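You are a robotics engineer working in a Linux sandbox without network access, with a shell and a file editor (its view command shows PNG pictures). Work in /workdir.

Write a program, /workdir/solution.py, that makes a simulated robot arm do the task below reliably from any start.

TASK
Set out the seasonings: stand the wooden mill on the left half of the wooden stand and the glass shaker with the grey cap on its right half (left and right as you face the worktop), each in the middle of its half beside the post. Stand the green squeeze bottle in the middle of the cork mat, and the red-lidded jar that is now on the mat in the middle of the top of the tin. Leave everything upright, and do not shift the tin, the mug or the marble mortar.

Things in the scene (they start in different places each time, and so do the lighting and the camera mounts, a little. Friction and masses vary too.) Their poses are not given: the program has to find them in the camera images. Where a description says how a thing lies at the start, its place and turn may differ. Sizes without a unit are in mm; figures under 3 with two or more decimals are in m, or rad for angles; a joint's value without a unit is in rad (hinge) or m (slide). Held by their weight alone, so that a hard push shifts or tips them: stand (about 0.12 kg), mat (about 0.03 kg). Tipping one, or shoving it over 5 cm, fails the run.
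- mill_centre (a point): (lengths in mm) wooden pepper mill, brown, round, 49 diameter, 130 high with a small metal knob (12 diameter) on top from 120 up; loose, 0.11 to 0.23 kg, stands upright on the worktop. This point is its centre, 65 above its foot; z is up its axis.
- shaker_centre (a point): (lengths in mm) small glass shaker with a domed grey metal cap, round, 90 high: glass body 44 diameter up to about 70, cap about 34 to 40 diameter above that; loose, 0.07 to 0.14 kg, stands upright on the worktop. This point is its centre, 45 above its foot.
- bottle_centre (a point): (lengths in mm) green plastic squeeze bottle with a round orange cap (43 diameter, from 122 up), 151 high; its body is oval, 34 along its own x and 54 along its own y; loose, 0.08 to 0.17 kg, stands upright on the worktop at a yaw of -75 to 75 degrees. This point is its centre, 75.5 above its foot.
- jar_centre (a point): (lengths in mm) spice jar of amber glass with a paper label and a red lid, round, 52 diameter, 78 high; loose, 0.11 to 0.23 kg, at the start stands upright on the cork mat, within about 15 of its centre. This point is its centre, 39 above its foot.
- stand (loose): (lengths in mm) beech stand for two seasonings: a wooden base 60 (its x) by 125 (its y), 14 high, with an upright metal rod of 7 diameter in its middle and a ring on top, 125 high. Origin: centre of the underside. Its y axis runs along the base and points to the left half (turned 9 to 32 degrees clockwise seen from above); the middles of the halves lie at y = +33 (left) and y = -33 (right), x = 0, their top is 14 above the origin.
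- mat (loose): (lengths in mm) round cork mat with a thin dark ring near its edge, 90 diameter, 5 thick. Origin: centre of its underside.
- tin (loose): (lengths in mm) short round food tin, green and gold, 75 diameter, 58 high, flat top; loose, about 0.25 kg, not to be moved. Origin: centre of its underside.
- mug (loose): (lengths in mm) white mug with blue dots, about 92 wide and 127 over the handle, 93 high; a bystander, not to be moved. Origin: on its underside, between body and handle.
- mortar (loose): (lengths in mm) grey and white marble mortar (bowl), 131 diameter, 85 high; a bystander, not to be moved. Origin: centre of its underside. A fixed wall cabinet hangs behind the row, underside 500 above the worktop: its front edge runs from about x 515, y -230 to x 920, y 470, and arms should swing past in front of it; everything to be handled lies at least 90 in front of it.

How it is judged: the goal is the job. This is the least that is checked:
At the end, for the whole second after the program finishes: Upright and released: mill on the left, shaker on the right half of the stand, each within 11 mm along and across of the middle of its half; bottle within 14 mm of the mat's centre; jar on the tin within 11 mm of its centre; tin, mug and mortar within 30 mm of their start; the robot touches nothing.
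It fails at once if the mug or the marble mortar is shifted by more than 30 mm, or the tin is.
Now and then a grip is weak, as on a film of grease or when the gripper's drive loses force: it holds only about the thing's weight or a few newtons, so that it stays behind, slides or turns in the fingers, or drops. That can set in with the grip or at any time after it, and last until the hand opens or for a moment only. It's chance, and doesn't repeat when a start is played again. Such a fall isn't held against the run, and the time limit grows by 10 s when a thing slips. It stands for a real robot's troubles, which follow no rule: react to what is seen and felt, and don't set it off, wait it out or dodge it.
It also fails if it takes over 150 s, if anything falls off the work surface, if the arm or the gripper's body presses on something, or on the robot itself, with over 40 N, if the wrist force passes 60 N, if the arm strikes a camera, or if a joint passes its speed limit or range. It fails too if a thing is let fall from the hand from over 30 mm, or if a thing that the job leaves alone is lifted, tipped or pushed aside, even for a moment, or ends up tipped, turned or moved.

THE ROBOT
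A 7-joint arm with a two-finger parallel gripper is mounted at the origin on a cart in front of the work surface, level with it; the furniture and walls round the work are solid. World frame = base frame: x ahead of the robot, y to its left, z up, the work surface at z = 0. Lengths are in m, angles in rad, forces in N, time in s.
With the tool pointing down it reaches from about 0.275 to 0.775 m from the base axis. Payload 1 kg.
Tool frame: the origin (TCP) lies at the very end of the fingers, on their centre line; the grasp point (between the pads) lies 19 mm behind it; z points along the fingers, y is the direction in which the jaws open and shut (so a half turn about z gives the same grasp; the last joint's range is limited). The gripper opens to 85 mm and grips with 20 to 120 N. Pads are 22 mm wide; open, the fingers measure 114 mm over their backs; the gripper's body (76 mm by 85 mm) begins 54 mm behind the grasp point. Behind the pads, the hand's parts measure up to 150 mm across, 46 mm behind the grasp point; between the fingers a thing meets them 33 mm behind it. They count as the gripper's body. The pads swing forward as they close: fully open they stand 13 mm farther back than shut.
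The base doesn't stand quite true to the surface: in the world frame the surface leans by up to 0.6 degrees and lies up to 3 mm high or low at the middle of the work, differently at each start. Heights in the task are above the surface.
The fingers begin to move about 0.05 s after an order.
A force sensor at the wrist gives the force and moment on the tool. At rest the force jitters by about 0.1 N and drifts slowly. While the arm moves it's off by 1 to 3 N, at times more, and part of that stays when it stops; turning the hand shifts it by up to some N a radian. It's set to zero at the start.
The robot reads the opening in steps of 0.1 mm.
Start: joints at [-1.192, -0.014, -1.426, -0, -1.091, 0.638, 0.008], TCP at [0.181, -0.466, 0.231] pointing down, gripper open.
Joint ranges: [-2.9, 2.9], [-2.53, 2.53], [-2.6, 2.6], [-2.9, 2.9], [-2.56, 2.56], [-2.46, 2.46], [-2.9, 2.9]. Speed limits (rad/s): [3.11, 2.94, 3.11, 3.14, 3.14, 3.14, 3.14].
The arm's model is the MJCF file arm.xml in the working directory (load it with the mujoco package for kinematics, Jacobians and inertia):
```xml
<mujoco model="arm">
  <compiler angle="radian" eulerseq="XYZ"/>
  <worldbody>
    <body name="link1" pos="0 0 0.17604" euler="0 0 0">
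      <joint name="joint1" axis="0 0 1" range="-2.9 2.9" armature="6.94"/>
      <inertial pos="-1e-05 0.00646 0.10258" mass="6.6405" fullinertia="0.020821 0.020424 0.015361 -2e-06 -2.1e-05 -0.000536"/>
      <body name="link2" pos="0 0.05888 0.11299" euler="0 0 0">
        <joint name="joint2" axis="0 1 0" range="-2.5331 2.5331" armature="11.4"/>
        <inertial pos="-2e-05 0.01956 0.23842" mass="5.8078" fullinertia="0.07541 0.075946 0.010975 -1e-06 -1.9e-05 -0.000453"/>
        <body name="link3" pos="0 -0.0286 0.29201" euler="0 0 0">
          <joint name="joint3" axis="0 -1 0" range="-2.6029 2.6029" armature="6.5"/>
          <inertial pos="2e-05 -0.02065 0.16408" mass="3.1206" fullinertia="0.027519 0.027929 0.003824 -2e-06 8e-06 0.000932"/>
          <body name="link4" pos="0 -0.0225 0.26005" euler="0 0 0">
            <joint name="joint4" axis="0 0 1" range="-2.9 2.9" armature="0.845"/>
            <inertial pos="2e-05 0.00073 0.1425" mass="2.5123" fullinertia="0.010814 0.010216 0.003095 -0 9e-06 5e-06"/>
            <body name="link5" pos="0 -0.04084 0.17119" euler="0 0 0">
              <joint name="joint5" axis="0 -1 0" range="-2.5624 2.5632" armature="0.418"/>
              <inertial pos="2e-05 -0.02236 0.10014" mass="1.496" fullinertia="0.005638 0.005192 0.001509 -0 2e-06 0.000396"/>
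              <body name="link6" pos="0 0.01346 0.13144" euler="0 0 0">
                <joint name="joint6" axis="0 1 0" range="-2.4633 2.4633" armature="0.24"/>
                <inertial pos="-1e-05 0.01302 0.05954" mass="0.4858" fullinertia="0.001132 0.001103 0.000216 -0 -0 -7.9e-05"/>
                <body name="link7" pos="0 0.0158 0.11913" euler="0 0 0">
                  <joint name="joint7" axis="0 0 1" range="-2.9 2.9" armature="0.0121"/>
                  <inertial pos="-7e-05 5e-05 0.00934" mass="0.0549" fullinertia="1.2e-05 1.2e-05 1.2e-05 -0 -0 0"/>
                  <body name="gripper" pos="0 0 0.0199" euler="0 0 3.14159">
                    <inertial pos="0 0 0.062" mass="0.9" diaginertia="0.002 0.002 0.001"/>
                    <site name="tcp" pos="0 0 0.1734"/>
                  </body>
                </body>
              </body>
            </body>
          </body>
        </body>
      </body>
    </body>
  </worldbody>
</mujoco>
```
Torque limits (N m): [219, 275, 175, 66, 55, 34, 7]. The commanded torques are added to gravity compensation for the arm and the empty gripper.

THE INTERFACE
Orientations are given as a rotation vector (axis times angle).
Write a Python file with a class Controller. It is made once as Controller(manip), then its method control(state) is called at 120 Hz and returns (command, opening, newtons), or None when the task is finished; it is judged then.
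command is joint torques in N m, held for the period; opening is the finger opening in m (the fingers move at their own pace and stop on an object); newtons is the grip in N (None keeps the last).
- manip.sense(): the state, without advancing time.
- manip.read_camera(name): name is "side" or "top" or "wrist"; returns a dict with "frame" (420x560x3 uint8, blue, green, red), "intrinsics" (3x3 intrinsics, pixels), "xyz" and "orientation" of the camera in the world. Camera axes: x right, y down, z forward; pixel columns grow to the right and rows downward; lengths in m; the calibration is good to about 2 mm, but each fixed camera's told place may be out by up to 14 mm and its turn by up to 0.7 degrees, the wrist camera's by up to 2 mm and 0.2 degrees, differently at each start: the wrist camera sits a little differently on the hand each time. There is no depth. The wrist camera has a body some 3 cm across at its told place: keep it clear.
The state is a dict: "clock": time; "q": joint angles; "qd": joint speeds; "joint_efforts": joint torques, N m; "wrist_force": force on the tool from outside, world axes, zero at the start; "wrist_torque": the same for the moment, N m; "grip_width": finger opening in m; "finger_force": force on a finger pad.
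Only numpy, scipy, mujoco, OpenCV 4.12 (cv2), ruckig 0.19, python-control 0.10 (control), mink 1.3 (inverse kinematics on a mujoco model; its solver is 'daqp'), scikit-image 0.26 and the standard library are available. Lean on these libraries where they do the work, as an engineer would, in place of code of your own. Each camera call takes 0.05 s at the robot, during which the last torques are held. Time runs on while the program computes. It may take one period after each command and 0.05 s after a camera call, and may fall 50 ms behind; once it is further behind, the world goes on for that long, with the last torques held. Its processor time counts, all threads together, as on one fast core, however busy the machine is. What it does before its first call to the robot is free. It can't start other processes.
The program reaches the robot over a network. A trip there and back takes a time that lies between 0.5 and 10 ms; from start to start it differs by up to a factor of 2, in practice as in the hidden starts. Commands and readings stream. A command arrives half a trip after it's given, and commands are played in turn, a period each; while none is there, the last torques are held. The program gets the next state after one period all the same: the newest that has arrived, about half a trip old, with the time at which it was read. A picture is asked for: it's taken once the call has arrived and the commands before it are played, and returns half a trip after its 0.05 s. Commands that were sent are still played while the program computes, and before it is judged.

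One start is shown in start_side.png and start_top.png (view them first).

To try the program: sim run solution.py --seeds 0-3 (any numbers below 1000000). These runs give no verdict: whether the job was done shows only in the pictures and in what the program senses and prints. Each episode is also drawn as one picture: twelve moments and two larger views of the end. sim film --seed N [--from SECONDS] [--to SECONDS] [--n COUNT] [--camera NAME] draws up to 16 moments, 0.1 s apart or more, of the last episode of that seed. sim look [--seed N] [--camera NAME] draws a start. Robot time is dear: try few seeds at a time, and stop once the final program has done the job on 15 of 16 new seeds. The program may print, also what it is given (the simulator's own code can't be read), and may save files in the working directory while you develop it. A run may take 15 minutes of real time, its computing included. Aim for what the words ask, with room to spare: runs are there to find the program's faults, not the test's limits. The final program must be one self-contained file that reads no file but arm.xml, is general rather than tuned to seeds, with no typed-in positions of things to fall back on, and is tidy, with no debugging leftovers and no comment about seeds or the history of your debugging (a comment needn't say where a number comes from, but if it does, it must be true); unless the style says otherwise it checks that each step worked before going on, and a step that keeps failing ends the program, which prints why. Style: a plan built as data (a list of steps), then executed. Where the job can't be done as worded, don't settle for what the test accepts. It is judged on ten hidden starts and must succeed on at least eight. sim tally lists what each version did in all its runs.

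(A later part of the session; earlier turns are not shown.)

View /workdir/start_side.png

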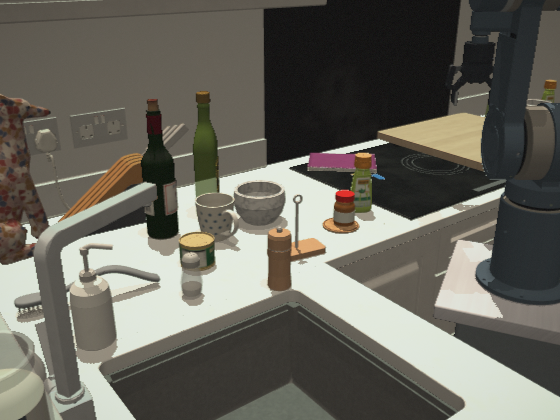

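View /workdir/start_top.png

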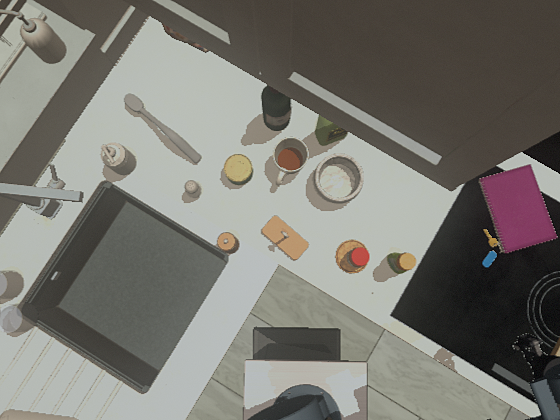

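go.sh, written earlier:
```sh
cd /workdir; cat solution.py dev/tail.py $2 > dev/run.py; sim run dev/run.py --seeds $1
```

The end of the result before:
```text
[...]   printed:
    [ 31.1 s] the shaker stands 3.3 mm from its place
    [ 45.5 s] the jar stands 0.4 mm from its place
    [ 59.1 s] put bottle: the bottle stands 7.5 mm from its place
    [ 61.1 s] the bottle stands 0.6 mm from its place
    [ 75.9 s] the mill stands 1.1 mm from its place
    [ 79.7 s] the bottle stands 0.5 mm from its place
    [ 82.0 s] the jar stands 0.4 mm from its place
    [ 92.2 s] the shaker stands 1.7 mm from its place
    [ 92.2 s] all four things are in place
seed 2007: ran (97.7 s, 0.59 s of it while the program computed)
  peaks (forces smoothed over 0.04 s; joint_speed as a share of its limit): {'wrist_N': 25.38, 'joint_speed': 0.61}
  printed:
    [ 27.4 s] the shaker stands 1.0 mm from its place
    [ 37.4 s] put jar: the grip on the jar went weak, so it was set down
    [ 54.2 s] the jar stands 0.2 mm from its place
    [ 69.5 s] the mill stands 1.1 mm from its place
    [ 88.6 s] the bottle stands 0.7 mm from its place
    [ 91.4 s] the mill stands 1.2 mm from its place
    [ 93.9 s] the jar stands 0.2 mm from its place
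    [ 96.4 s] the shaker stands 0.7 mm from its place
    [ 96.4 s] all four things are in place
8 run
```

```bash
cd /workdir; bash dev/go.sh 2000 dev/short.py >out.txt;bash dev/go.sh 2006 >>out.txt; cat out.txt; sed -i 's/count_holes(v,p or Pose(\*g))/p and np.round(p.xy*1e3,1)/' dev/sh.py;python dev/sh.py $(grep -o 'data/r_.*pkl' out.txt); python dev/plot.py $(grep -o 'data/r_.*pkl' out.txt|tail -1) 15 32
```

View /workdir/m2.png

View /workdir/m.png

```text
seed 2000: ran (19.51 s, 0.63 s of it while the program computed)
  peaks (forces smoothed over 0.04 s; joint_speed as a share of its limit): {'wrist_N': 0.9, 'joint_speed': 0.61}
  printed:
    [ 18.2 s] put shaker: the shaker isn't standing upright
    [ 18.2 s] giving up after 1 attempts to put shaker: the shaker isn't standing upright
    data/r_320168.pkl
seed 2000 drawn, picture: /workdir/pics/film_39_2000.png
1 run
seed 2006: ran (91.12 s, 0.63 s of it while the program computed)
  peaks (forces smoothed over 0.04 s; joint_speed as a share of its limit): {'wrist_N': 27.62, 'joint_speed': 0.6}
  printed:
    [ 31.0 s] the shaker stands 2.4 mm from its place
    [ 45.2 s] the jar stands 0.2 mm from its place
    [ 58.8 s] the bottle stands 0.5 mm from its place
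    [ 73.6 s] the mill stands 1.1 mm from its place
    [ 77.4 s] the bottle stands 0.5 mm from its place
    [ 79.6 s] the jar stands 0.2 mm from its place
    [ 89.8 s] the shaker stands 1.8 mm from its place
    [ 89.8 s] all four things are in place
    data/r_346172.pkl
seed 2006 drawn, picture: /workdir/pics/film_40_2006.png
1 run
0.045 [ 413.3 -223.7] [ 408.4 -234.2] [ 408.4 -234.2] 0.956476
0.07 [ 408.4 -234.9] [ 408.4 -234.7] [ 409.1 -234.5] 0.822529
0.007 [ 408.4 -234.7] None None 0.74254984
0.007 [ 408.4 -234.7] None None 0.73208106
0.045 [ 457.3 -221.7] [ 436.4 -222.4] [ 436.4 -222.4] 0.69100106
0.07 [ 436.3 -224.7] [ 435.2 -224.2] [ 436.1 -222. ] 0.9541044
0.007 [ 435.2 -224.2] [ 435.4 -224.5] [ 436.3 -222.4] 0.8722884
0.07 [611.1 175.6] [613.5 175.6] [614.4 177.8] 0.86032975
0.007 [613.5 175.6] [614.2 174.8] [615.1 176.9] 0.8226731
0.07 [613.5 175.6] [612.6 176.2] [614.8 177.2] 0.7651497
0.007 [612.6 176.2] [612.4 175.9] [614.6 176.5] 0.76995397
0.07 [621.1 186.5] [619.4 187. ] [621.7 187.3] 0.8109013
0.007 [619.4 187. ] [618.9 186.4] [621.2 186.5] 0.7944872
```

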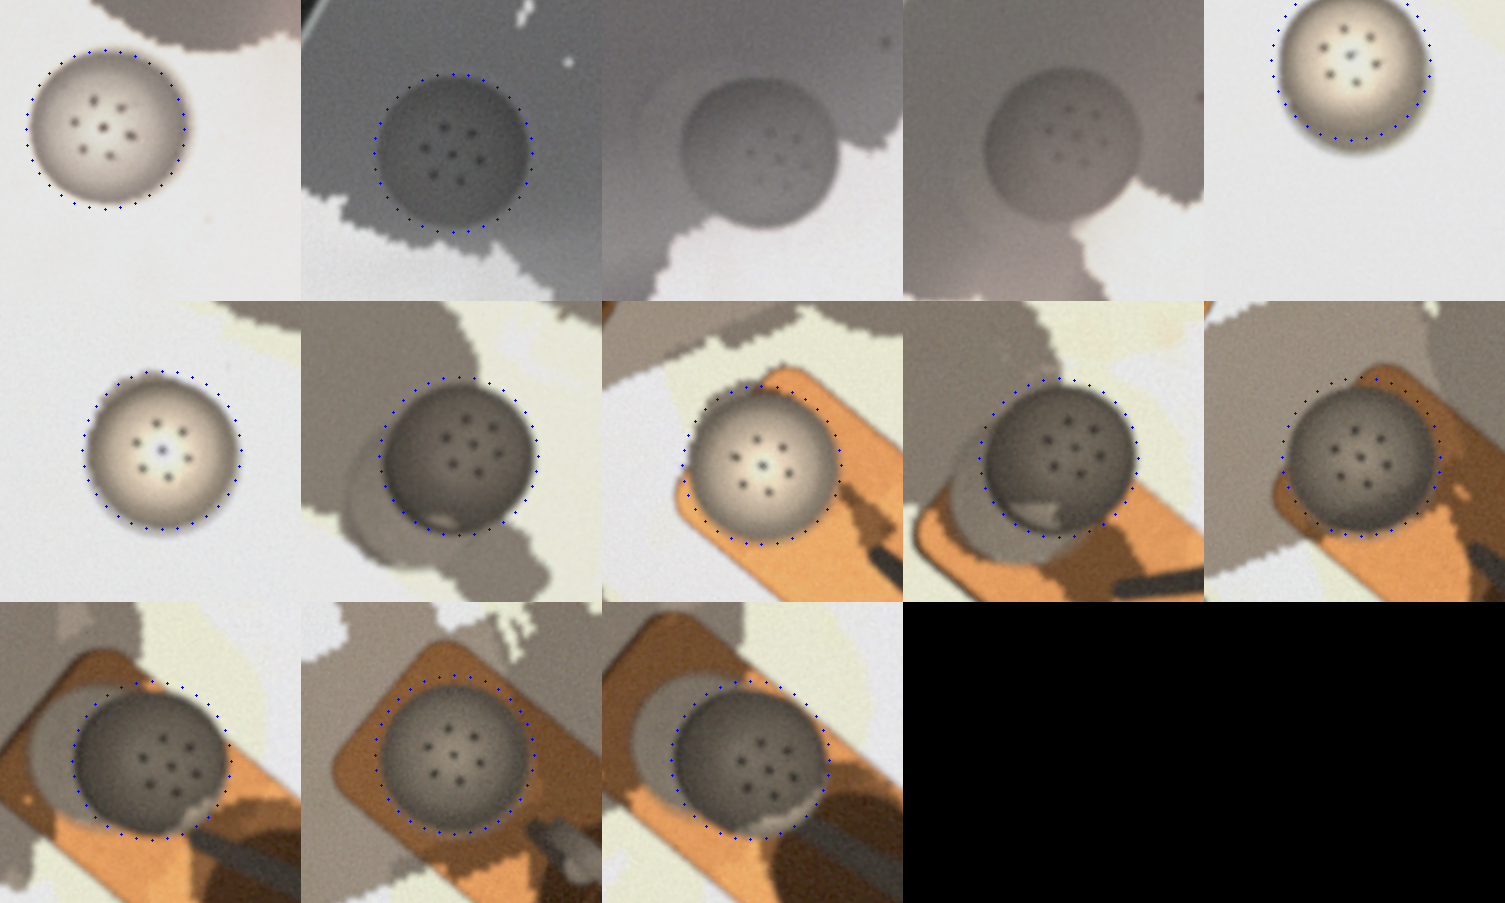

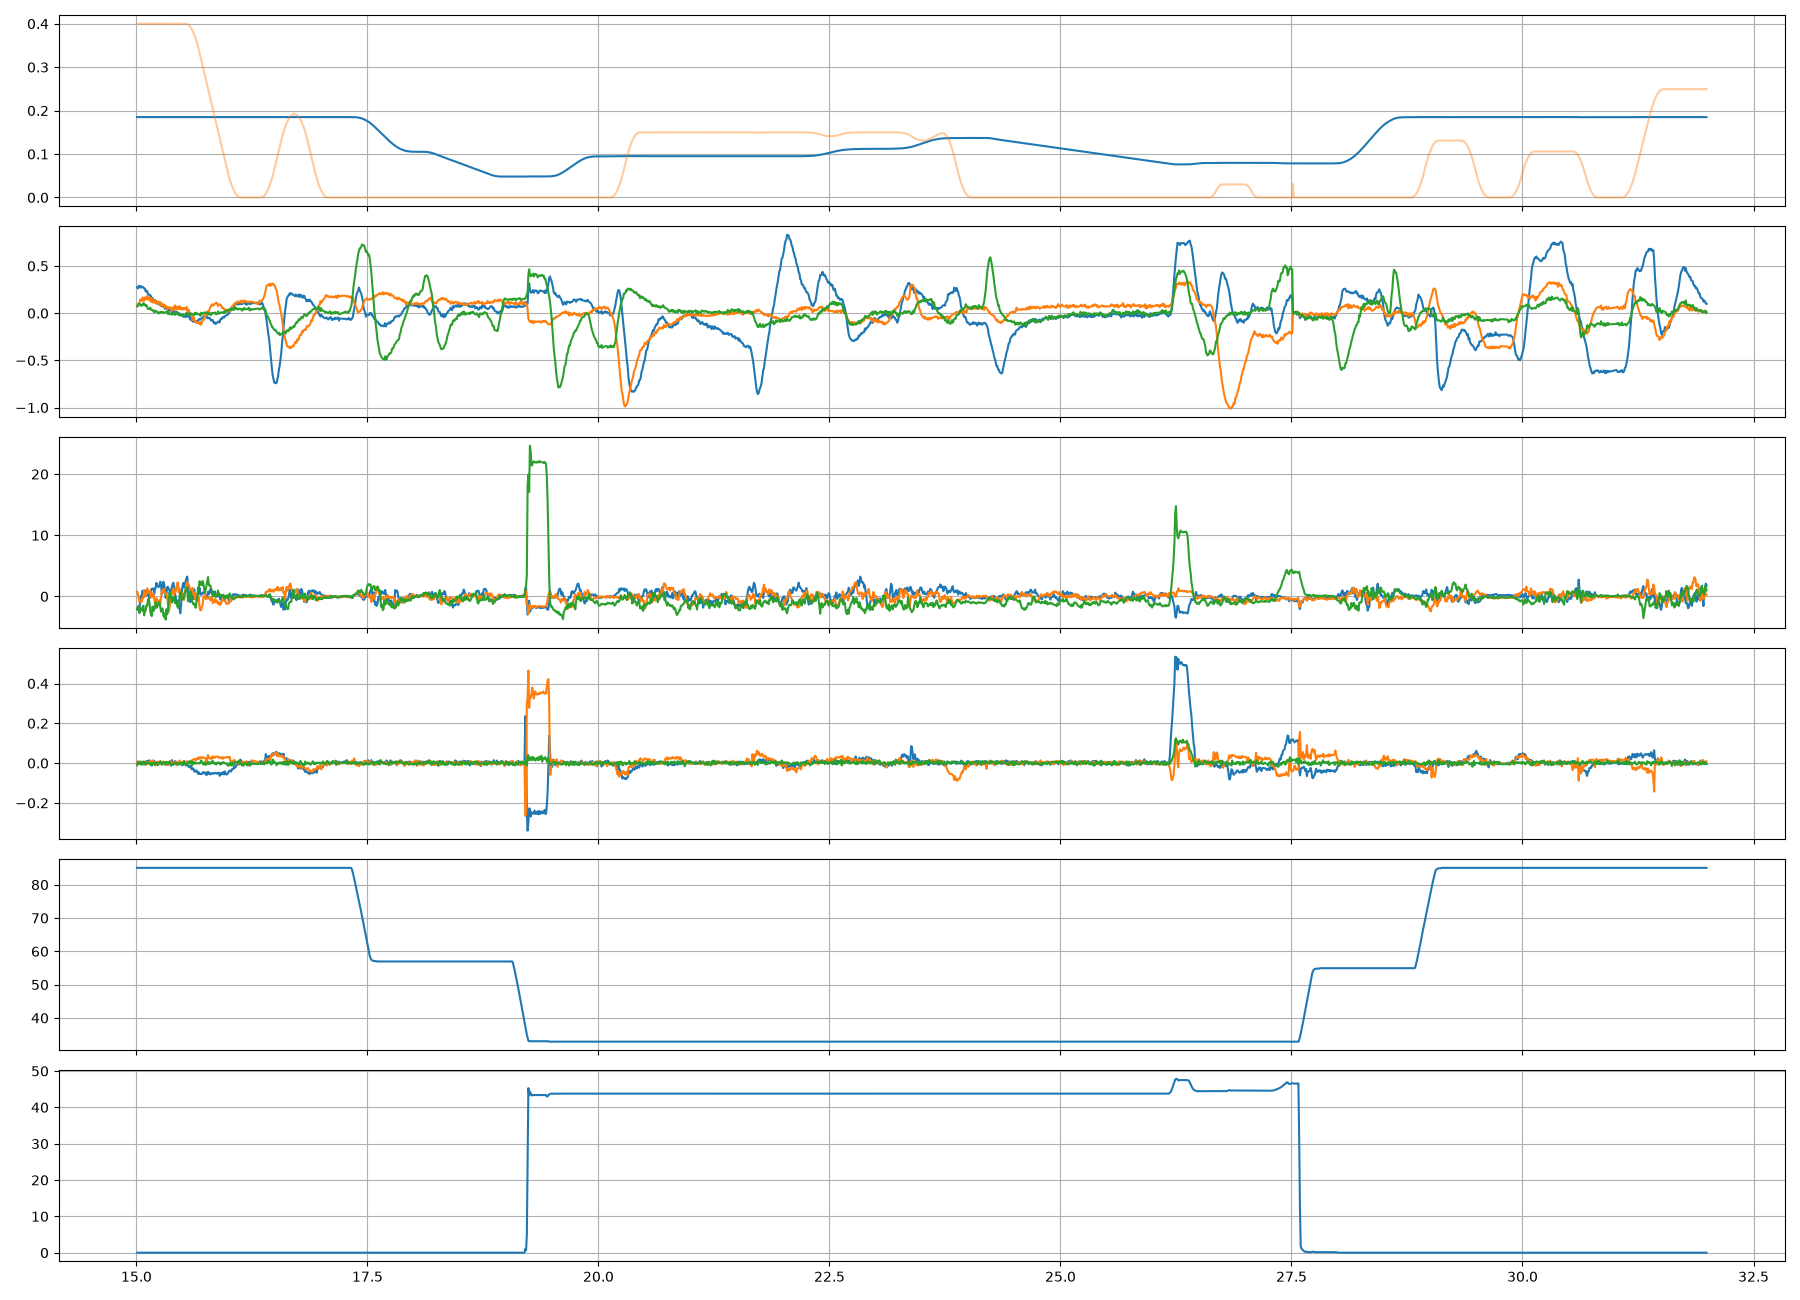

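```bash
cd /workdir; PYTHONPATH=dev python - <<'E'
from ed import *
rep('''# ---------------------------------------------------------------- geometry of the moves
''','''def handle_heading(view, mug):
    """Which way the mug's handle points: where two close parallel edges leave its rim."""
    step = 0.001
    points = grid(mug.xy, HANDLE_REACH + 0.01, step)
    field = edge_field(view.plan(points, HANDLE_HEIGHT - 0.01), 0.04)
    radii = np.linspace(0.054, HANDLE_REACH - 0.005, 12)[:, None]

    def support(angle, shift):
        across = unit(np.array([angle + np.pi / 2]))
        cells = (mug.xy + radii * unit(angle) + shift * across - points[0, 0]).T / step
        return sum(np.mean(map_coordinates(f, cells, order=1) * w) for f, w in zip(field, doubled(across)))

    angles = heading(FORWARD) + np.radians(np.arange(-90, 121, 3))
    return max(angles, key=lambda angle: support(angle, -0.006) + support(angle, 0.006))


# ---------------------------------------------------------------- geometry of the moves
''')
save()
E
cat > dev/handle.py <<'E'
import sys,pickle;sys.path.insert(0,'.')
from solution import *
shot=pickle.load(open('data/probe0.pkl','rb'))['top'];ref=cv2.imread('data/top/1.png',0);out=[];S=[]
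for s in range(1,121):
    f=cv2.imread(f'data/top/{s}.png');g=cv2.cvtColor(f,6)
    l=cv2.minMaxLoc(cv2.matchTemplate(g,ref[250:330,170:330],cv2.TM_CCOEFF_NORMED))[3]
    f=cv2.warpAffine(f,np.float32([[1,0,170-l[0]],[0,1,250-l[1]]]),(560,420));v=View(dict(shot,frame=f,xyz=shot['xyz']+[.01,-.016,0]));sc={}
    for n in SEARCH_ORDER:sc[n]=candidates(v,n,sc,3)[0]
    a=handle_heading(v,sc['mug']);sc['mug']=replace(sc['mug'],yaw=a);sc['mat']=Pose(sc['jar'].xy);sc['jar']=replace(sc['jar'],base=.005);S.append(sc)
    P=grid(sc['mug'].xy-[.03,0],.09,.0012);im=np.clip(v.plan(P,.075)*200,0,255).astype('u1')
    c=((sc['mug'].xy+.088*unit(a)-P[0,0])/.0012).round().astype(int);cv2.circle(im,(int(c[1]),int(c[0])),3,(255,0,0),-1);out.append(im)
pickle.dump(S,open('data/scenes.pkl','wb'))
cv2.imwrite('m.png',np.vstack([np.hstack(out[i:i+12]) for i in range(0,120,12)]))
E
python dev/handle.py
```

View /workdir/m.png

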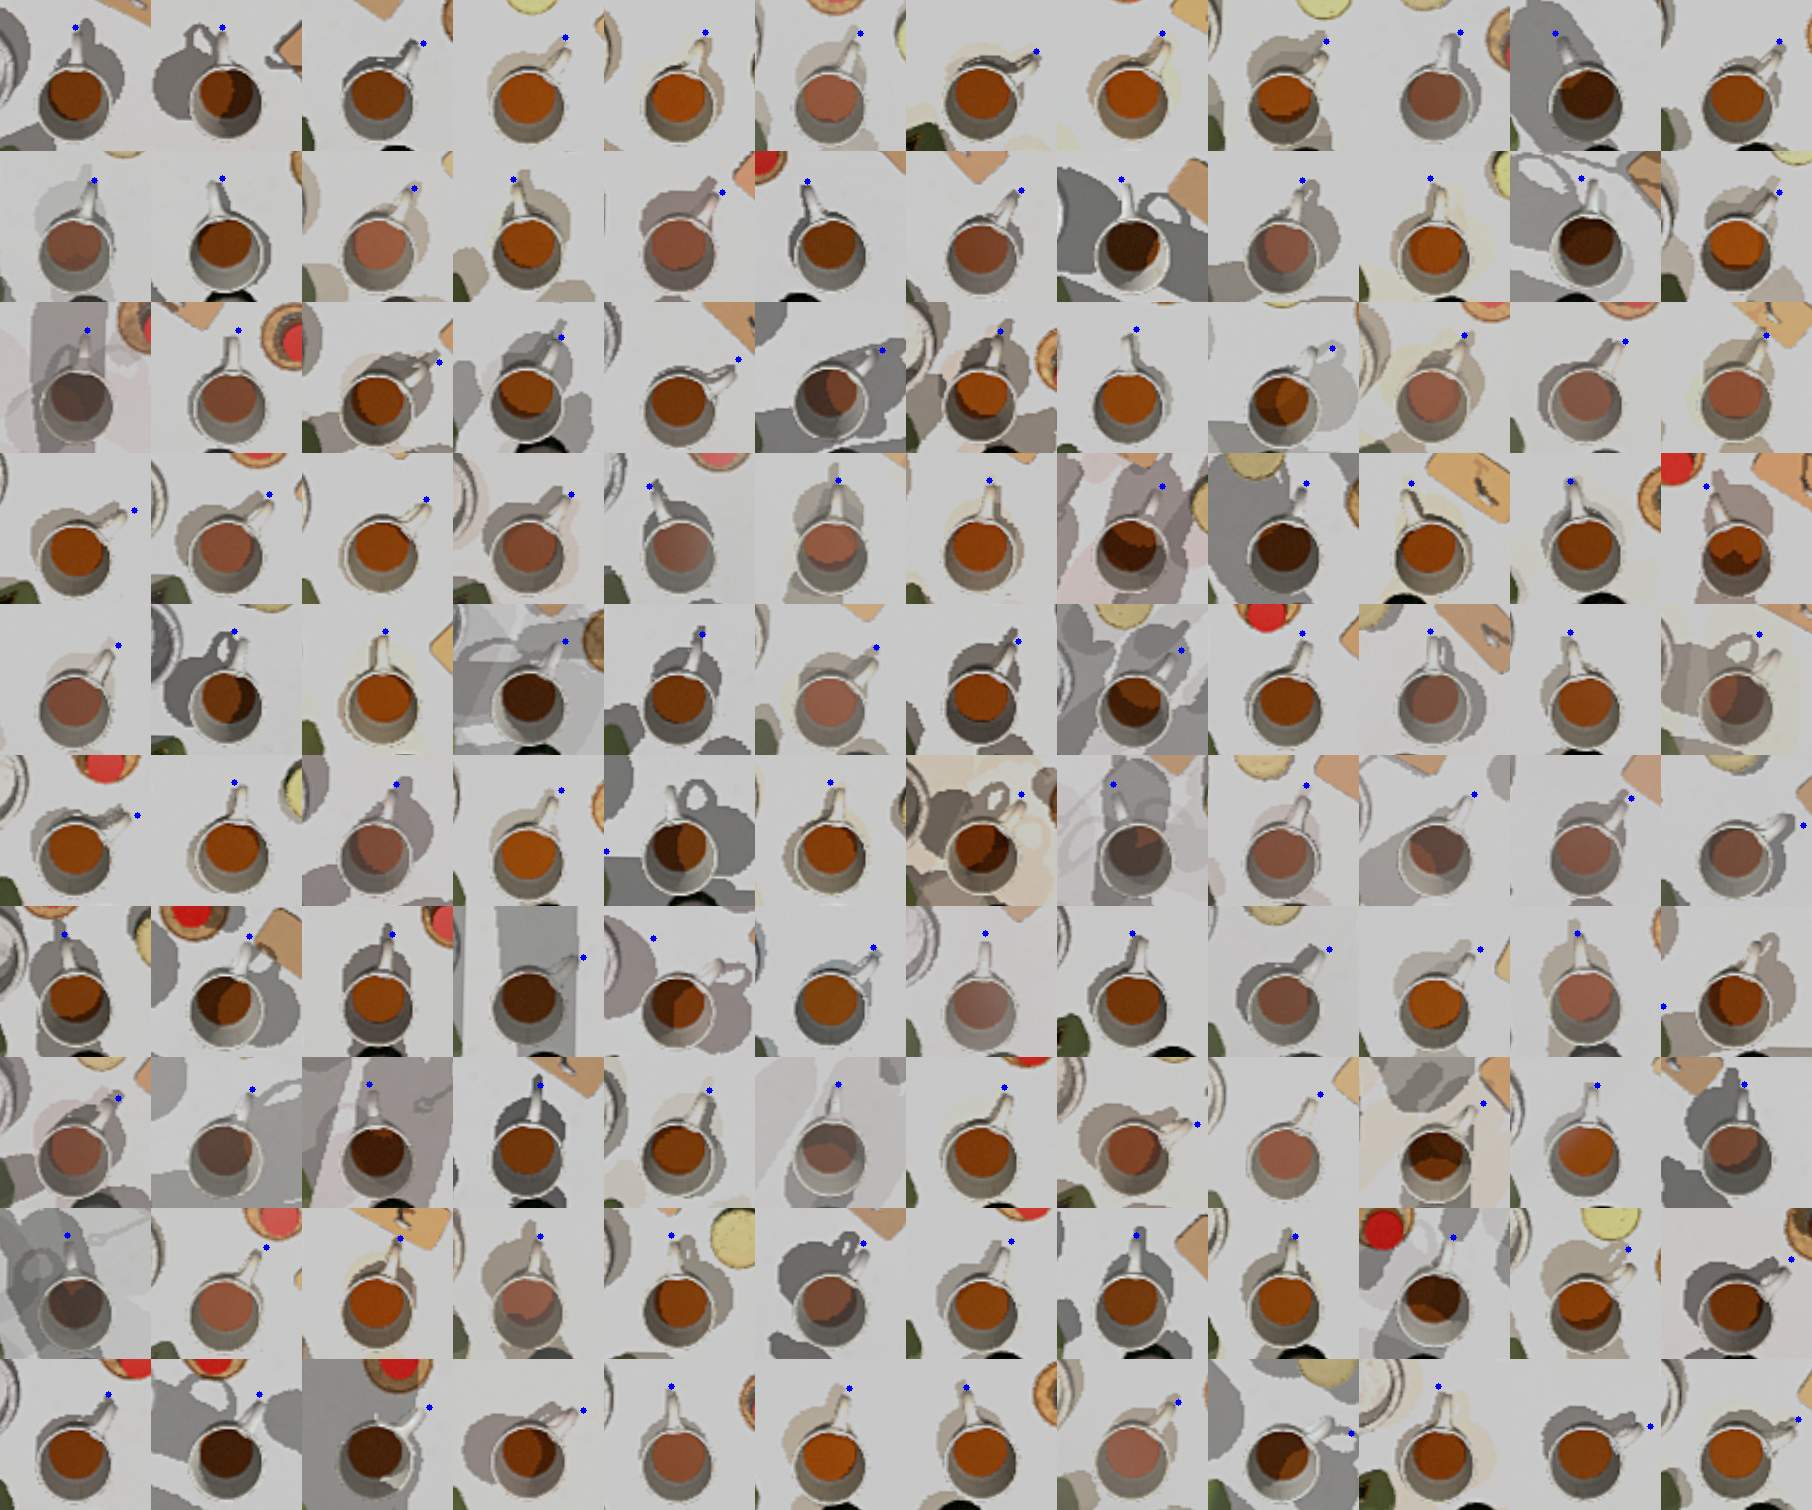

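```bash
cd /workdir; PYTHONPATH=dev python - <<'E'
from ed import *
rep('np.arange(-90, 121, 3)','np.arange(-54, 55, 3)')
rep('''"""Which way the mug's handle points: where two close parallel edges leave its rim."""''','''"""Which way the mug's handle points, on its near side: where two parallel edges leave the rim."""''')
rep('''        if name == "mug":
            found.append((pose.xy, HANDLE_REACH, HANDLE_HEIGHT))
''','''        if name == "mug":
            found += [(pose.xy + (HANDLE_REACH - r) * unit(pose.yaw), 0.011, HANDLE_HEIGHT) for r in (0.011, 0.026)]
''')
rep('''    for centre, radius, top in obstacles(scene, name):
        gap =''','''    handle_sweep = scene["mug"].xy, HANDLE_REACH, HANDLE_HEIGHT  # in case a shadow was taken for it
    for centre, radius, top in obstacles(scene, name) + [handle_sweep]:
        gap =''')
rep("# the mug's handle, whichever way it points","# the mug's handle")
rep('''    beyond_wrist = np.abs(YAWS - heading(pose.xy)) > 2.5
    return YAWS[np.argmin(crowding + 0.02 * np.abs(YAWS - preferred) + 100 * beyond_wrist)]
''','''    barred = np.abs(YAWS - heading(pose.xy)) > 2.55  # beyond the last joint's range
    if pose.base == SHAPES["stand"].height:  # only with the jaws across the stand does the hand miss the post
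        barred |= np.abs(np.sin(YAWS - scene["stand"].yaw)) > 0.3
    return YAWS[np.argmin(crowding + 0.02 * np.abs(YAWS - preferred) + 100 * barred)]
''')
rep('''        self.scene, shifts = {}, []
''','''        rough["mug"] = replace(rough["mug"], yaw=handle_heading(view, rough["mug"]))
        self.scene, shifts = {}, []
''')
rep('# heading of the long axis','# heading of the stand\'s left half, or of the mug\'s handle')
# holes: relative to the local noise, and not demanded of the slanted view
rep('dots = dots / (dots + 0.08)','dots = dots / (dots + 3 * np.median(dots) + 0.005)')
save()
E
python dev/handle.py; cat > dev/rooms.py <<'E'
import sys,pickle;sys.path.insert(0,'.')
from solution import *
S=pickle.load(open('data/scenes.pkl','rb'));rows=[]
for k,sc in enumerate(S):
    if k+1 in(35,65):continue
    sc=dict(sc)
    for st in build_plan(sc)[:4]:
        n=st.thing;y=choose_yaw(sc,n,sc[n],SQUARE_YAW);p,a=goal(sc,n);y=choose_yaw(sc,n,p,y);py=choose_yaw(sc,n,sc[n],y);O=obstacles(sc,n)
        for w,pose,yaw in(('pick',sc[n],py),('place',p,y),('appr',replace(p,xy=a),y)):
            r=hand_rooms(sc,n,pose,np.array([yaw]))[:,0]
            if w!='pick':r[[o[1]==RING_RADIUS for o in O]]+=.02
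            body=min((np.linalg.norm(o[0]-pose.xy)-o[1]-SHAPES[n].radius for o in O if o[2]>pose.base+.02 and o[1]!=RING_RADIUS))
            i=r.argmin();rows.append((round(float(r[i])*1e3),k+1,n,w,O[i][1],round(float(np.degrees(np.arcsin(np.sin(yaw-sc['stand'].yaw))))),round(float(body)*1e3)))
        sc[n]=p
for r in sorted(rows)[:30]:print(r)
print(sorted(r[-1] for r in rows)[:10])
E
python dev/rooms.py; sed -i 's/for rad in(.0056,.006,.0064)/for rad in(.006,)/; s/if sp==.015:D.app/if sp<=.015:D.app/;s/if n==.shaker. and r:/if n=="shaker" and (r or sp==.007):\n            r=r or g/; s/^        if sp==.015:/        if sp<=.015:/' dev/holes.py; python dev/holes.py
```

```text
(-22, 71, 'shaker', 'appr', 0.0245, 15, 22)
(-21, 33, 'shaker', 'appr', 0.027, -15, 35)
(-20, 58, 'shaker', 'appr', 0.0245, 3, 29)
(-19, 58, 'shaker', 'place', 0.0245, 3, 28)
(-19, 71, 'shaker', 'place', 0.0245, 15, 22)
(-17, 42, 'shaker', 'appr', 0.0245, 0, 27)
(-17, 42, 'shaker', 'place', 0.0245, 0, 36)
(-16, 94, 'shaker', 'appr', 0.0245, 3, 29)
(-15, 94, 'shaker', 'place', 0.0245, 3, 28)
(-10, 33, 'shaker', 'place', 0.027, -15, 39)
(-8, 34, 'shaker', 'appr', 0.027, -15, 33)
(-8, 89, 'shaker', 'appr', 0.0245, -15, 45)
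(-6, 20, 'shaker', 'appr', 0.0245, -15, 35)
(-6, 30, 'shaker', 'appr', 0.027, -15, 40)
(-6, 117, 'shaker', 'place', 0.027, -15, 48)
(-5, 89, 'shaker', 'place', 0.0245, -15, 49)
(-5, 93, 'shaker', 'appr', 0.027, 9, 33)
(-3, 15, 'shaker', 'appr', 0.0245, -15, 38)
(-3, 20, 'shaker', 'place', 0.0245, -15, 38)
(-3, 93, 'shaker', 'place', 0.027, 9, 37)
(-3, 117, 'shaker', 'appr', 0.027, -15, 49)
(-2, 66, 'shaker', 'place', 0.027, -15, 51)
(-2, 90, 'shaker', 'appr', 0.0245, -15, 51)
(-1, 74, 'shaker', 'appr', 0.046, -15, 13)
(-1, 77, 'shaker', 'appr', 0.0245, -15, 42)
(1, 17, 'shaker', 'appr', 0.0245, -15, 35)
(1, 46, 'shaker', 'place', 0.046, -15, 28)
(1, 66, 'shaker', 'appr', 0.027, -15, 56)
(1, 90, 'shaker', 'place', 0.0245, -15, 54)
(1, 96, 'shaker', 'appr', 0.066, -6, 23)
[10, 10, 10, 13, 14, 14, 14, 16, 16, 17]
0.006 0.031124114990234375 [0.72 0.77 0.79 0.79 0.83 0.84 0.85 0.85] 0.96571106 [0.2 0.2 0.2 0.2 0.3 0.3 0.3 0.4 0.4 0.4 0.4 0.5 0.6 0.6 0.6 0.7 0.7 0.8
 1.1 1.2 1.2 1.3 1.3 1.4 1.4 1.9 2.8] [(0.63, 'jar'), (0.63, 'tin'), (0.64, 'bottle'), (0.64, 'jar'), (0.65, 'jar'), (0.69, 'jar'), (0.71, 'bottle'), (0.71, 'jar')]
shaker [0.1, 0.2, 0.2, 0.2, 0.3, 0.3, 0.4, 0.4, 0.4, 0.4, 0.4, 0.5, 0.5, 0.5, 0.5, 0.6, 0.7, 0.7, 0.7, 0.9, 0.9, 1.1, 1.2, 1.4, 1.4, 1.8, 1.9]
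mill [0.2, 0.3, 0.3, 0.4, 0.5, 0.6, 0.6, 0.6, 0.9, 1.0, 1.3, 1.4, 1.7, 1.9, 2.4, 2.5, 3.9]
jar [0.1, 0.2, 0.2, 0.2, 0.3, 0.4, 0.4, 0.4, 0.5, 0.5, 0.6, 0.6, 0.9, 1.1, 1.1, 1.1, 1.2, 1.3, 1.4, 1.6]
bottle [0.2, 0.3, 0.3, 0.4, 0.4, 0.5, 0.6, 0.6, 0.7, 0.9, 1.1, 1.2, 1.3, 1.4, 1.5, 2.1, 5.3]
```

```bash
cd /workdir; PYTHONPATH=dev python - <<'E'
from ed import *
between('def choose_yaw(','def viewing_yaws(','''def crowding(scene, name, pose):
    """For each of YAWS, how badly the hand round a thing is hemmed in: 1 per obstacle it grazes."""
    rooms = hand_rooms(scene, name, pose, YAWS)
    barred = np.abs(YAWS - heading(pose.xy)) > 2.55  # beyond the last joint's range
    if pose.base == SHAPES["stand"].height:
        rooms = np.minimum(rooms, hand_rooms(scene, name, replace(pose, xy=goal(scene, name)[1]), YAWS))
        barred |= np.abs(np.sin(YAWS - scene["stand"].yaw)) > 0.3  # the hand would meet the post
    return ((1 - rooms / 0.025).clip(0) ** 2).sum(0) + 100 * barred


def choose_yaw(scene, name, pose, preferred):
    """The hand's yaw that leaves most room round a thing at the given pose."""
    return YAWS[np.argmin(crowding(scene, name, pose) + 0.02 * np.abs(YAWS - preferred))]


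''')
import ed
g=ed.s[ed.s.index('def goal('):ed.s.index('def build_plan(')]
rep(g,'');rep('def obstacles(',g+'def obstacles(')
between('def build_plan(','class Controller','''def build_plan(scene):
    """Put the things in place in the order that gives the hand most room and the safest carries.
    Then go back over the earlier ones: "put" only looks at a thing that is still in its place."""
    @cache
    def cost(name, placed):
        now = scene | {other: goal(scene, other)[0] for other in placed}
        place, approach = goal(now, name)
        hemmed_in = crowding(now, name, now[name]).min() + crowding(now, name, place).min()
        return route(now, name, now[name].xy, approach)[1] + 500 * hemmed_in

    orders = [order for order in permutations(PLACES) if order.index("jar") < order.index("bottle")]
    order = min(orders, key=lambda order: sum(cost(name, frozenset(order[:i])) for i, name in enumerate(order)))
    return [Step("put", name) for name in order + order[-2::-1]]


''')
between('PRECEDENCE = ','\nSQUARE_YAW =','')
rep('from itertools','from functools import cache\nfrom itertools')
rep('(0.07, 0.040, 0.075)','(0.073, 0.038, 0.075)')
rep('self.arm.state["grip_width"] + PLAY','self.arm.state["grip_width"] + RELEASE_PLAY')
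rep('PLAY = 0.022  # the open fingers are this much wider than the thing','PLAY, RELEASE_PLAY = 0.022, 0.016  # the open fingers are this much wider than the thing')
rep('''    score = np.max(scores, 0)
    best =''','''    score = np.max(scores, 0) * (np.linalg.norm(points - pose.xy, axis=-1) < 0.013)
    best =''')
rep('3 * np.median(dots) + 0.005','3 * np.median(dots) + 0.012')
rep('''        for side in viewing_yaws(yaw):
            xy = guess.xy - CAMERA_OFFSET * unit(side)
            if name == "bottle" and guess.base > 0:  # from straight above, its cap blends into the cork
                across = unit(side + np.pi / 2)
                xy += np.copysign(0.06, across @ (FORWARD - 0.2 * ALONG)) * across
''','''        for attempt, side in enumerate(viewing_yaws(yaw)):
            xy = guess.xy - CAMERA_OFFSET * unit(side)
            # A step aside gets round a smear on the lens, and parts the bottle's cap from the cork below it.
            if attempt or (name == "bottle" and guess.base > 0):
                across = unit(side + np.pi / 2)
                xy += np.copysign(0.06, across @ (FORWARD - 0.2 * ALONG)) * across
''')
rep('''def measure(view, name, guess, spread, others=()):''','''def measure(view, name, guess, spread, others=(), identify=True):''')
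rep('''mistaken for it."""''','''mistaken for it.
    Without identify, the outline alone will do."""''')
rep('if name == "shaker":\n','if name == "shaker" and identify:\n')
rep('''            slanted = measure((yield from self.view_from(pose.xy, side)), name, pose, 0.007)
''','''            view = yield from self.view_from(pose.xy, side)
            slanted = measure(view, name, pose, 0.007, identify=False)
''')
save()
s=open('dev/tail.py').read().replace('spread,others=()):','spread,others=(),identify=True):').replace('spread,others)','spread,others,identify)')
open('dev/tail.py','w').write(s)
E
sed -i 's/a,.007)/a,.007,identify=False)/; s/,sorted(F)\[-8:\])/,sorted(F)[-8:],np.percentile([f[0] for f in F],[50,90,97]))/' dev/holes.py; python dev/holes.py; python dev/rooms.py | head -16; cat >> dev/rooms.py <<'E'
import time;t=time.time();P=[[s.thing for s in build_plan(sc)[:4]] for sc in S];print((time.time()-t)/120,[k+1 for k,p in enumerate(P) if p.index('mill')<p.index('shaker')])
E
python dev/rooms.py | tail -1
```

```text
0.006 0.03349447250366211 [0.71 0.75 0.75 0.78 0.79 0.8  0.82 0.82] 0.9336099 [0.2 0.2 0.2 0.3 0.3 0.3 0.3 0.3 0.4 0.4 0.4 0.4 0.6 0.6 0.7 0.8 1.  1.1
 1.1 1.2 1.2 1.2 1.3 1.4 1.4 1.9 2.8] [(0.56, 'mat'), (0.57, 'bottle'), (0.58, 'jar'), (0.58, 'jar'), (0.58, 'jar'), (0.62, 'bottle'), (0.65, 'jar'), (0.66, 'jar')] [0.32   0.47   0.5313]
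shaker [0.0, 0.1, 0.4, 0.5, 0.6, 0.6, 0.6, 0.7, 0.8, 0.8, 0.8, 0.9, 0.9, 1.0, 1.1, 1.1, 1.2, 1.3, 1.3, 1.4, 1.5, 1.6, 1.6, 1.9, 2.0, 2.3, 7.4]
mill [0.2, 0.3, 0.3, 0.4, 0.5, 0.6, 0.6, 0.6, 0.9, 1.0, 1.3, 1.4, 1.7, 1.9, 2.4, 2.5, 3.9]
jar [0.1, 0.2, 0.2, 0.2, 0.3, 0.4, 0.4, 0.4, 0.5, 0.5, 0.6, 0.6, 0.9, 1.1, 1.1, 1.1, 1.2, 1.3, 1.4, 1.6]
bottle [0.2, 0.3, 0.3, 0.4, 0.4, 0.5, 0.6, 0.6, 0.7, 0.9, 1.1, 1.2, 1.3, 1.4, 1.5, 2.1, 5.3]
(-1, 74, 'shaker', 'appr', 0.046, -15, 13)
(0, 20, 'shaker', 'appr', 0.046, -3, 31)
(0, 71, 'shaker', 'appr', 0.011, 0, 22)
(0, 71, 'shaker', 'place', 0.011, 0, 20)
(1, 20, 'shaker', 'place', 0.046, -3, 20)
(1, 96, 'shaker', 'appr', 0.066, 0, 23)
(1, 96, 'shaker', 'place', 0.066, 0, 24)
(2, 74, 'shaker', 'place', 0.046, -15, 21)
(3, 17, 'shaker', 'place', 0.0245, -6, 20)
(3, 46, 'shaker', 'appr', 0.011, -15, 24)
(3, 48, 'shaker', 'place', 0.0245, 0, 19)
(4, 15, 'shaker', 'place', 0.0245, 0, 20)
(4, 42, 'shaker', 'place', 0.0245, 0, 20)
(4, 58, 'shaker', 'place', 0.0245, 0, 20)
(4, 89, 'shaker', 'place', 0.0245, 0, 20)
(4, 90, 'shaker', 'place', 0.0245, 0, 20)
0.0970451811949412 [15, 17, 20, 42, 48, 58, 71, 89, 90, 94]
```

```bash
cd /workdir; PYTHONPATH=dev python - <<'E'
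from ed import *
rep('HOLES_SCORE = 0.43','HOLES_SCORE = 0.6')
rep('''            if name == "shaker" and identify:
                pose = centre_on_holes(view, pose)
''','''            if name == "shaker":
                pose = centre_on_holes(view, pose) or (None if identify else pose)
''')
save()
E
cat > dev/short.py <<'E'

_D=Controller
class Controller(_D):
    def execute(s,plan):
        if plan is PREPARATION:return (yield from super().execute(plan))
        print([p.thing for p in plan[:4]]);a=s.scene['stand']
        r=yield from super().execute(plan[:[p.thing for p in plan].index('shaker')+1])
        b=yield from s.locate('stand',SQUARE_YAW);print('stand moved',np.round((b.xy-a.xy)*1e3,1),round(b.yaw-a.yaw,3))
        yield from s.arm.follow(s.home,FAST);s.manip.read_camera('top')
        return r
E
rm out.txt; for s in 74 71 96 2006 2000; do bash dev/go.sh $s dev/short.py >> out.txt; done; grep -v "drawn\|1 run" out.txt; python - <<'E'
import re,pickle,cv2,numpy as np,matplotlib.pyplot as P
F=re.findall(r'data/r_\d+.pkl',open('out.txt').read());f,a=P.subplots(len(F),2,figsize=(18,14),width_ratios=[2,1])
for x,fn in zip(a,F):
    pics,meas,L,said=pickle.load(open(fn,'rb'));t=[t for t,m in said if 'shaker stands' in m][0];K=L[(L[:,0]>t-8)&(L[:,0]<t-1)]
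    x[0].plot(K[:,0],K[:,15:18]/10,lw=.6);x[0].plot(K[:,0],K[:,18:21]-1);x[0].plot(K[:,0],K[:,21]*20,'k');x[0].grid()
    x[1].imshow(np.clip(128+2*(pics[-1]['frame']*1.-pics[0]['frame']),0,255).astype('u1')[120:290,170:430,::-1])
P.tight_layout();P.savefig('m.png')
E
```

View /workdir/m.png

```text
seed 74: ran (39.13 s, 0.67 s of it while the program computed)
  peaks (forces smoothed over 0.04 s; joint_speed as a share of its limit): {'wrist_N': 22.9, 'joint_speed': 0.61}
  printed:
    ['shaker', 'jar', 'bottle', 'mill']
    [ 32.8 s] the shaker stands 0.5 mm from its place
    stand moved [-0.2 -0.2] 0.001
    [ 37.1 s] all four things are in place
    data/r_303764.pkl
seed 71: ran (53.08 s, 0.69 s of it while the program computed)
  peaks (forces smoothed over 0.04 s; joint_speed as a share of its limit): {'wrist_N': 21.51, 'joint_speed': 0.61}
  printed:
    ['mill', 'shaker', 'jar', 'bottle']
    [ 27.5 s] the mill stands 1.1 mm from its place
    [ 46.7 s] the shaker stands 0.6 mm from its place
    stand moved [0.3 0.4] -0.002
    [ 51.1 s] all four things are in place
    data/r_293701.pkl
seed 96: ran (33.47 s, 0.65 s of it while the program computed)
  peaks (forces smoothed over 0.04 s; joint_speed as a share of its limit): {'wrist_N': 21.32, 'joint_speed': 0.6}
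  printed:
    ['shaker', 'mill', 'jar', 'bottle']
    [ 27.6 s] the shaker stands 0.9 mm from its place
    stand moved [0.3 0.3] -0.0
    [ 31.5 s] all four things are in place
    data/r_304887.pkl
seed 2006: ran (37.43 s, 0.68 s of it while the program computed)
  peaks (forces smoothed over 0.04 s; joint_speed as a share of its limit): {'wrist_N': 24.13, 'joint_speed': 0.6}
  printed:
    ['shaker', 'jar', 'bottle', 'mill']
    [ 30.7 s] the shaker stands 0.8 mm from its place
    stand moved [-0.2 -0.2] -0.0
    [ 35.4 s] all four things are in place
    data/r_346172.pkl
seed 2000: ran (34.44 s, 0.62 s of it while the program computed)
  peaks (forces smoothed over 0.04 s; joint_speed as a share of its limit): {'wrist_N': 22.46, 'joint_speed': 0.6}
  printed:
    ['shaker', 'mill', 'jar', 'bottle']
    [ 28.6 s] the shaker stands 0.7 mm from its place
    stand moved [-0.1 -0.2] -0.003
    [ 32.4 s] all four things are in place
    data/r_320168.pkl
```

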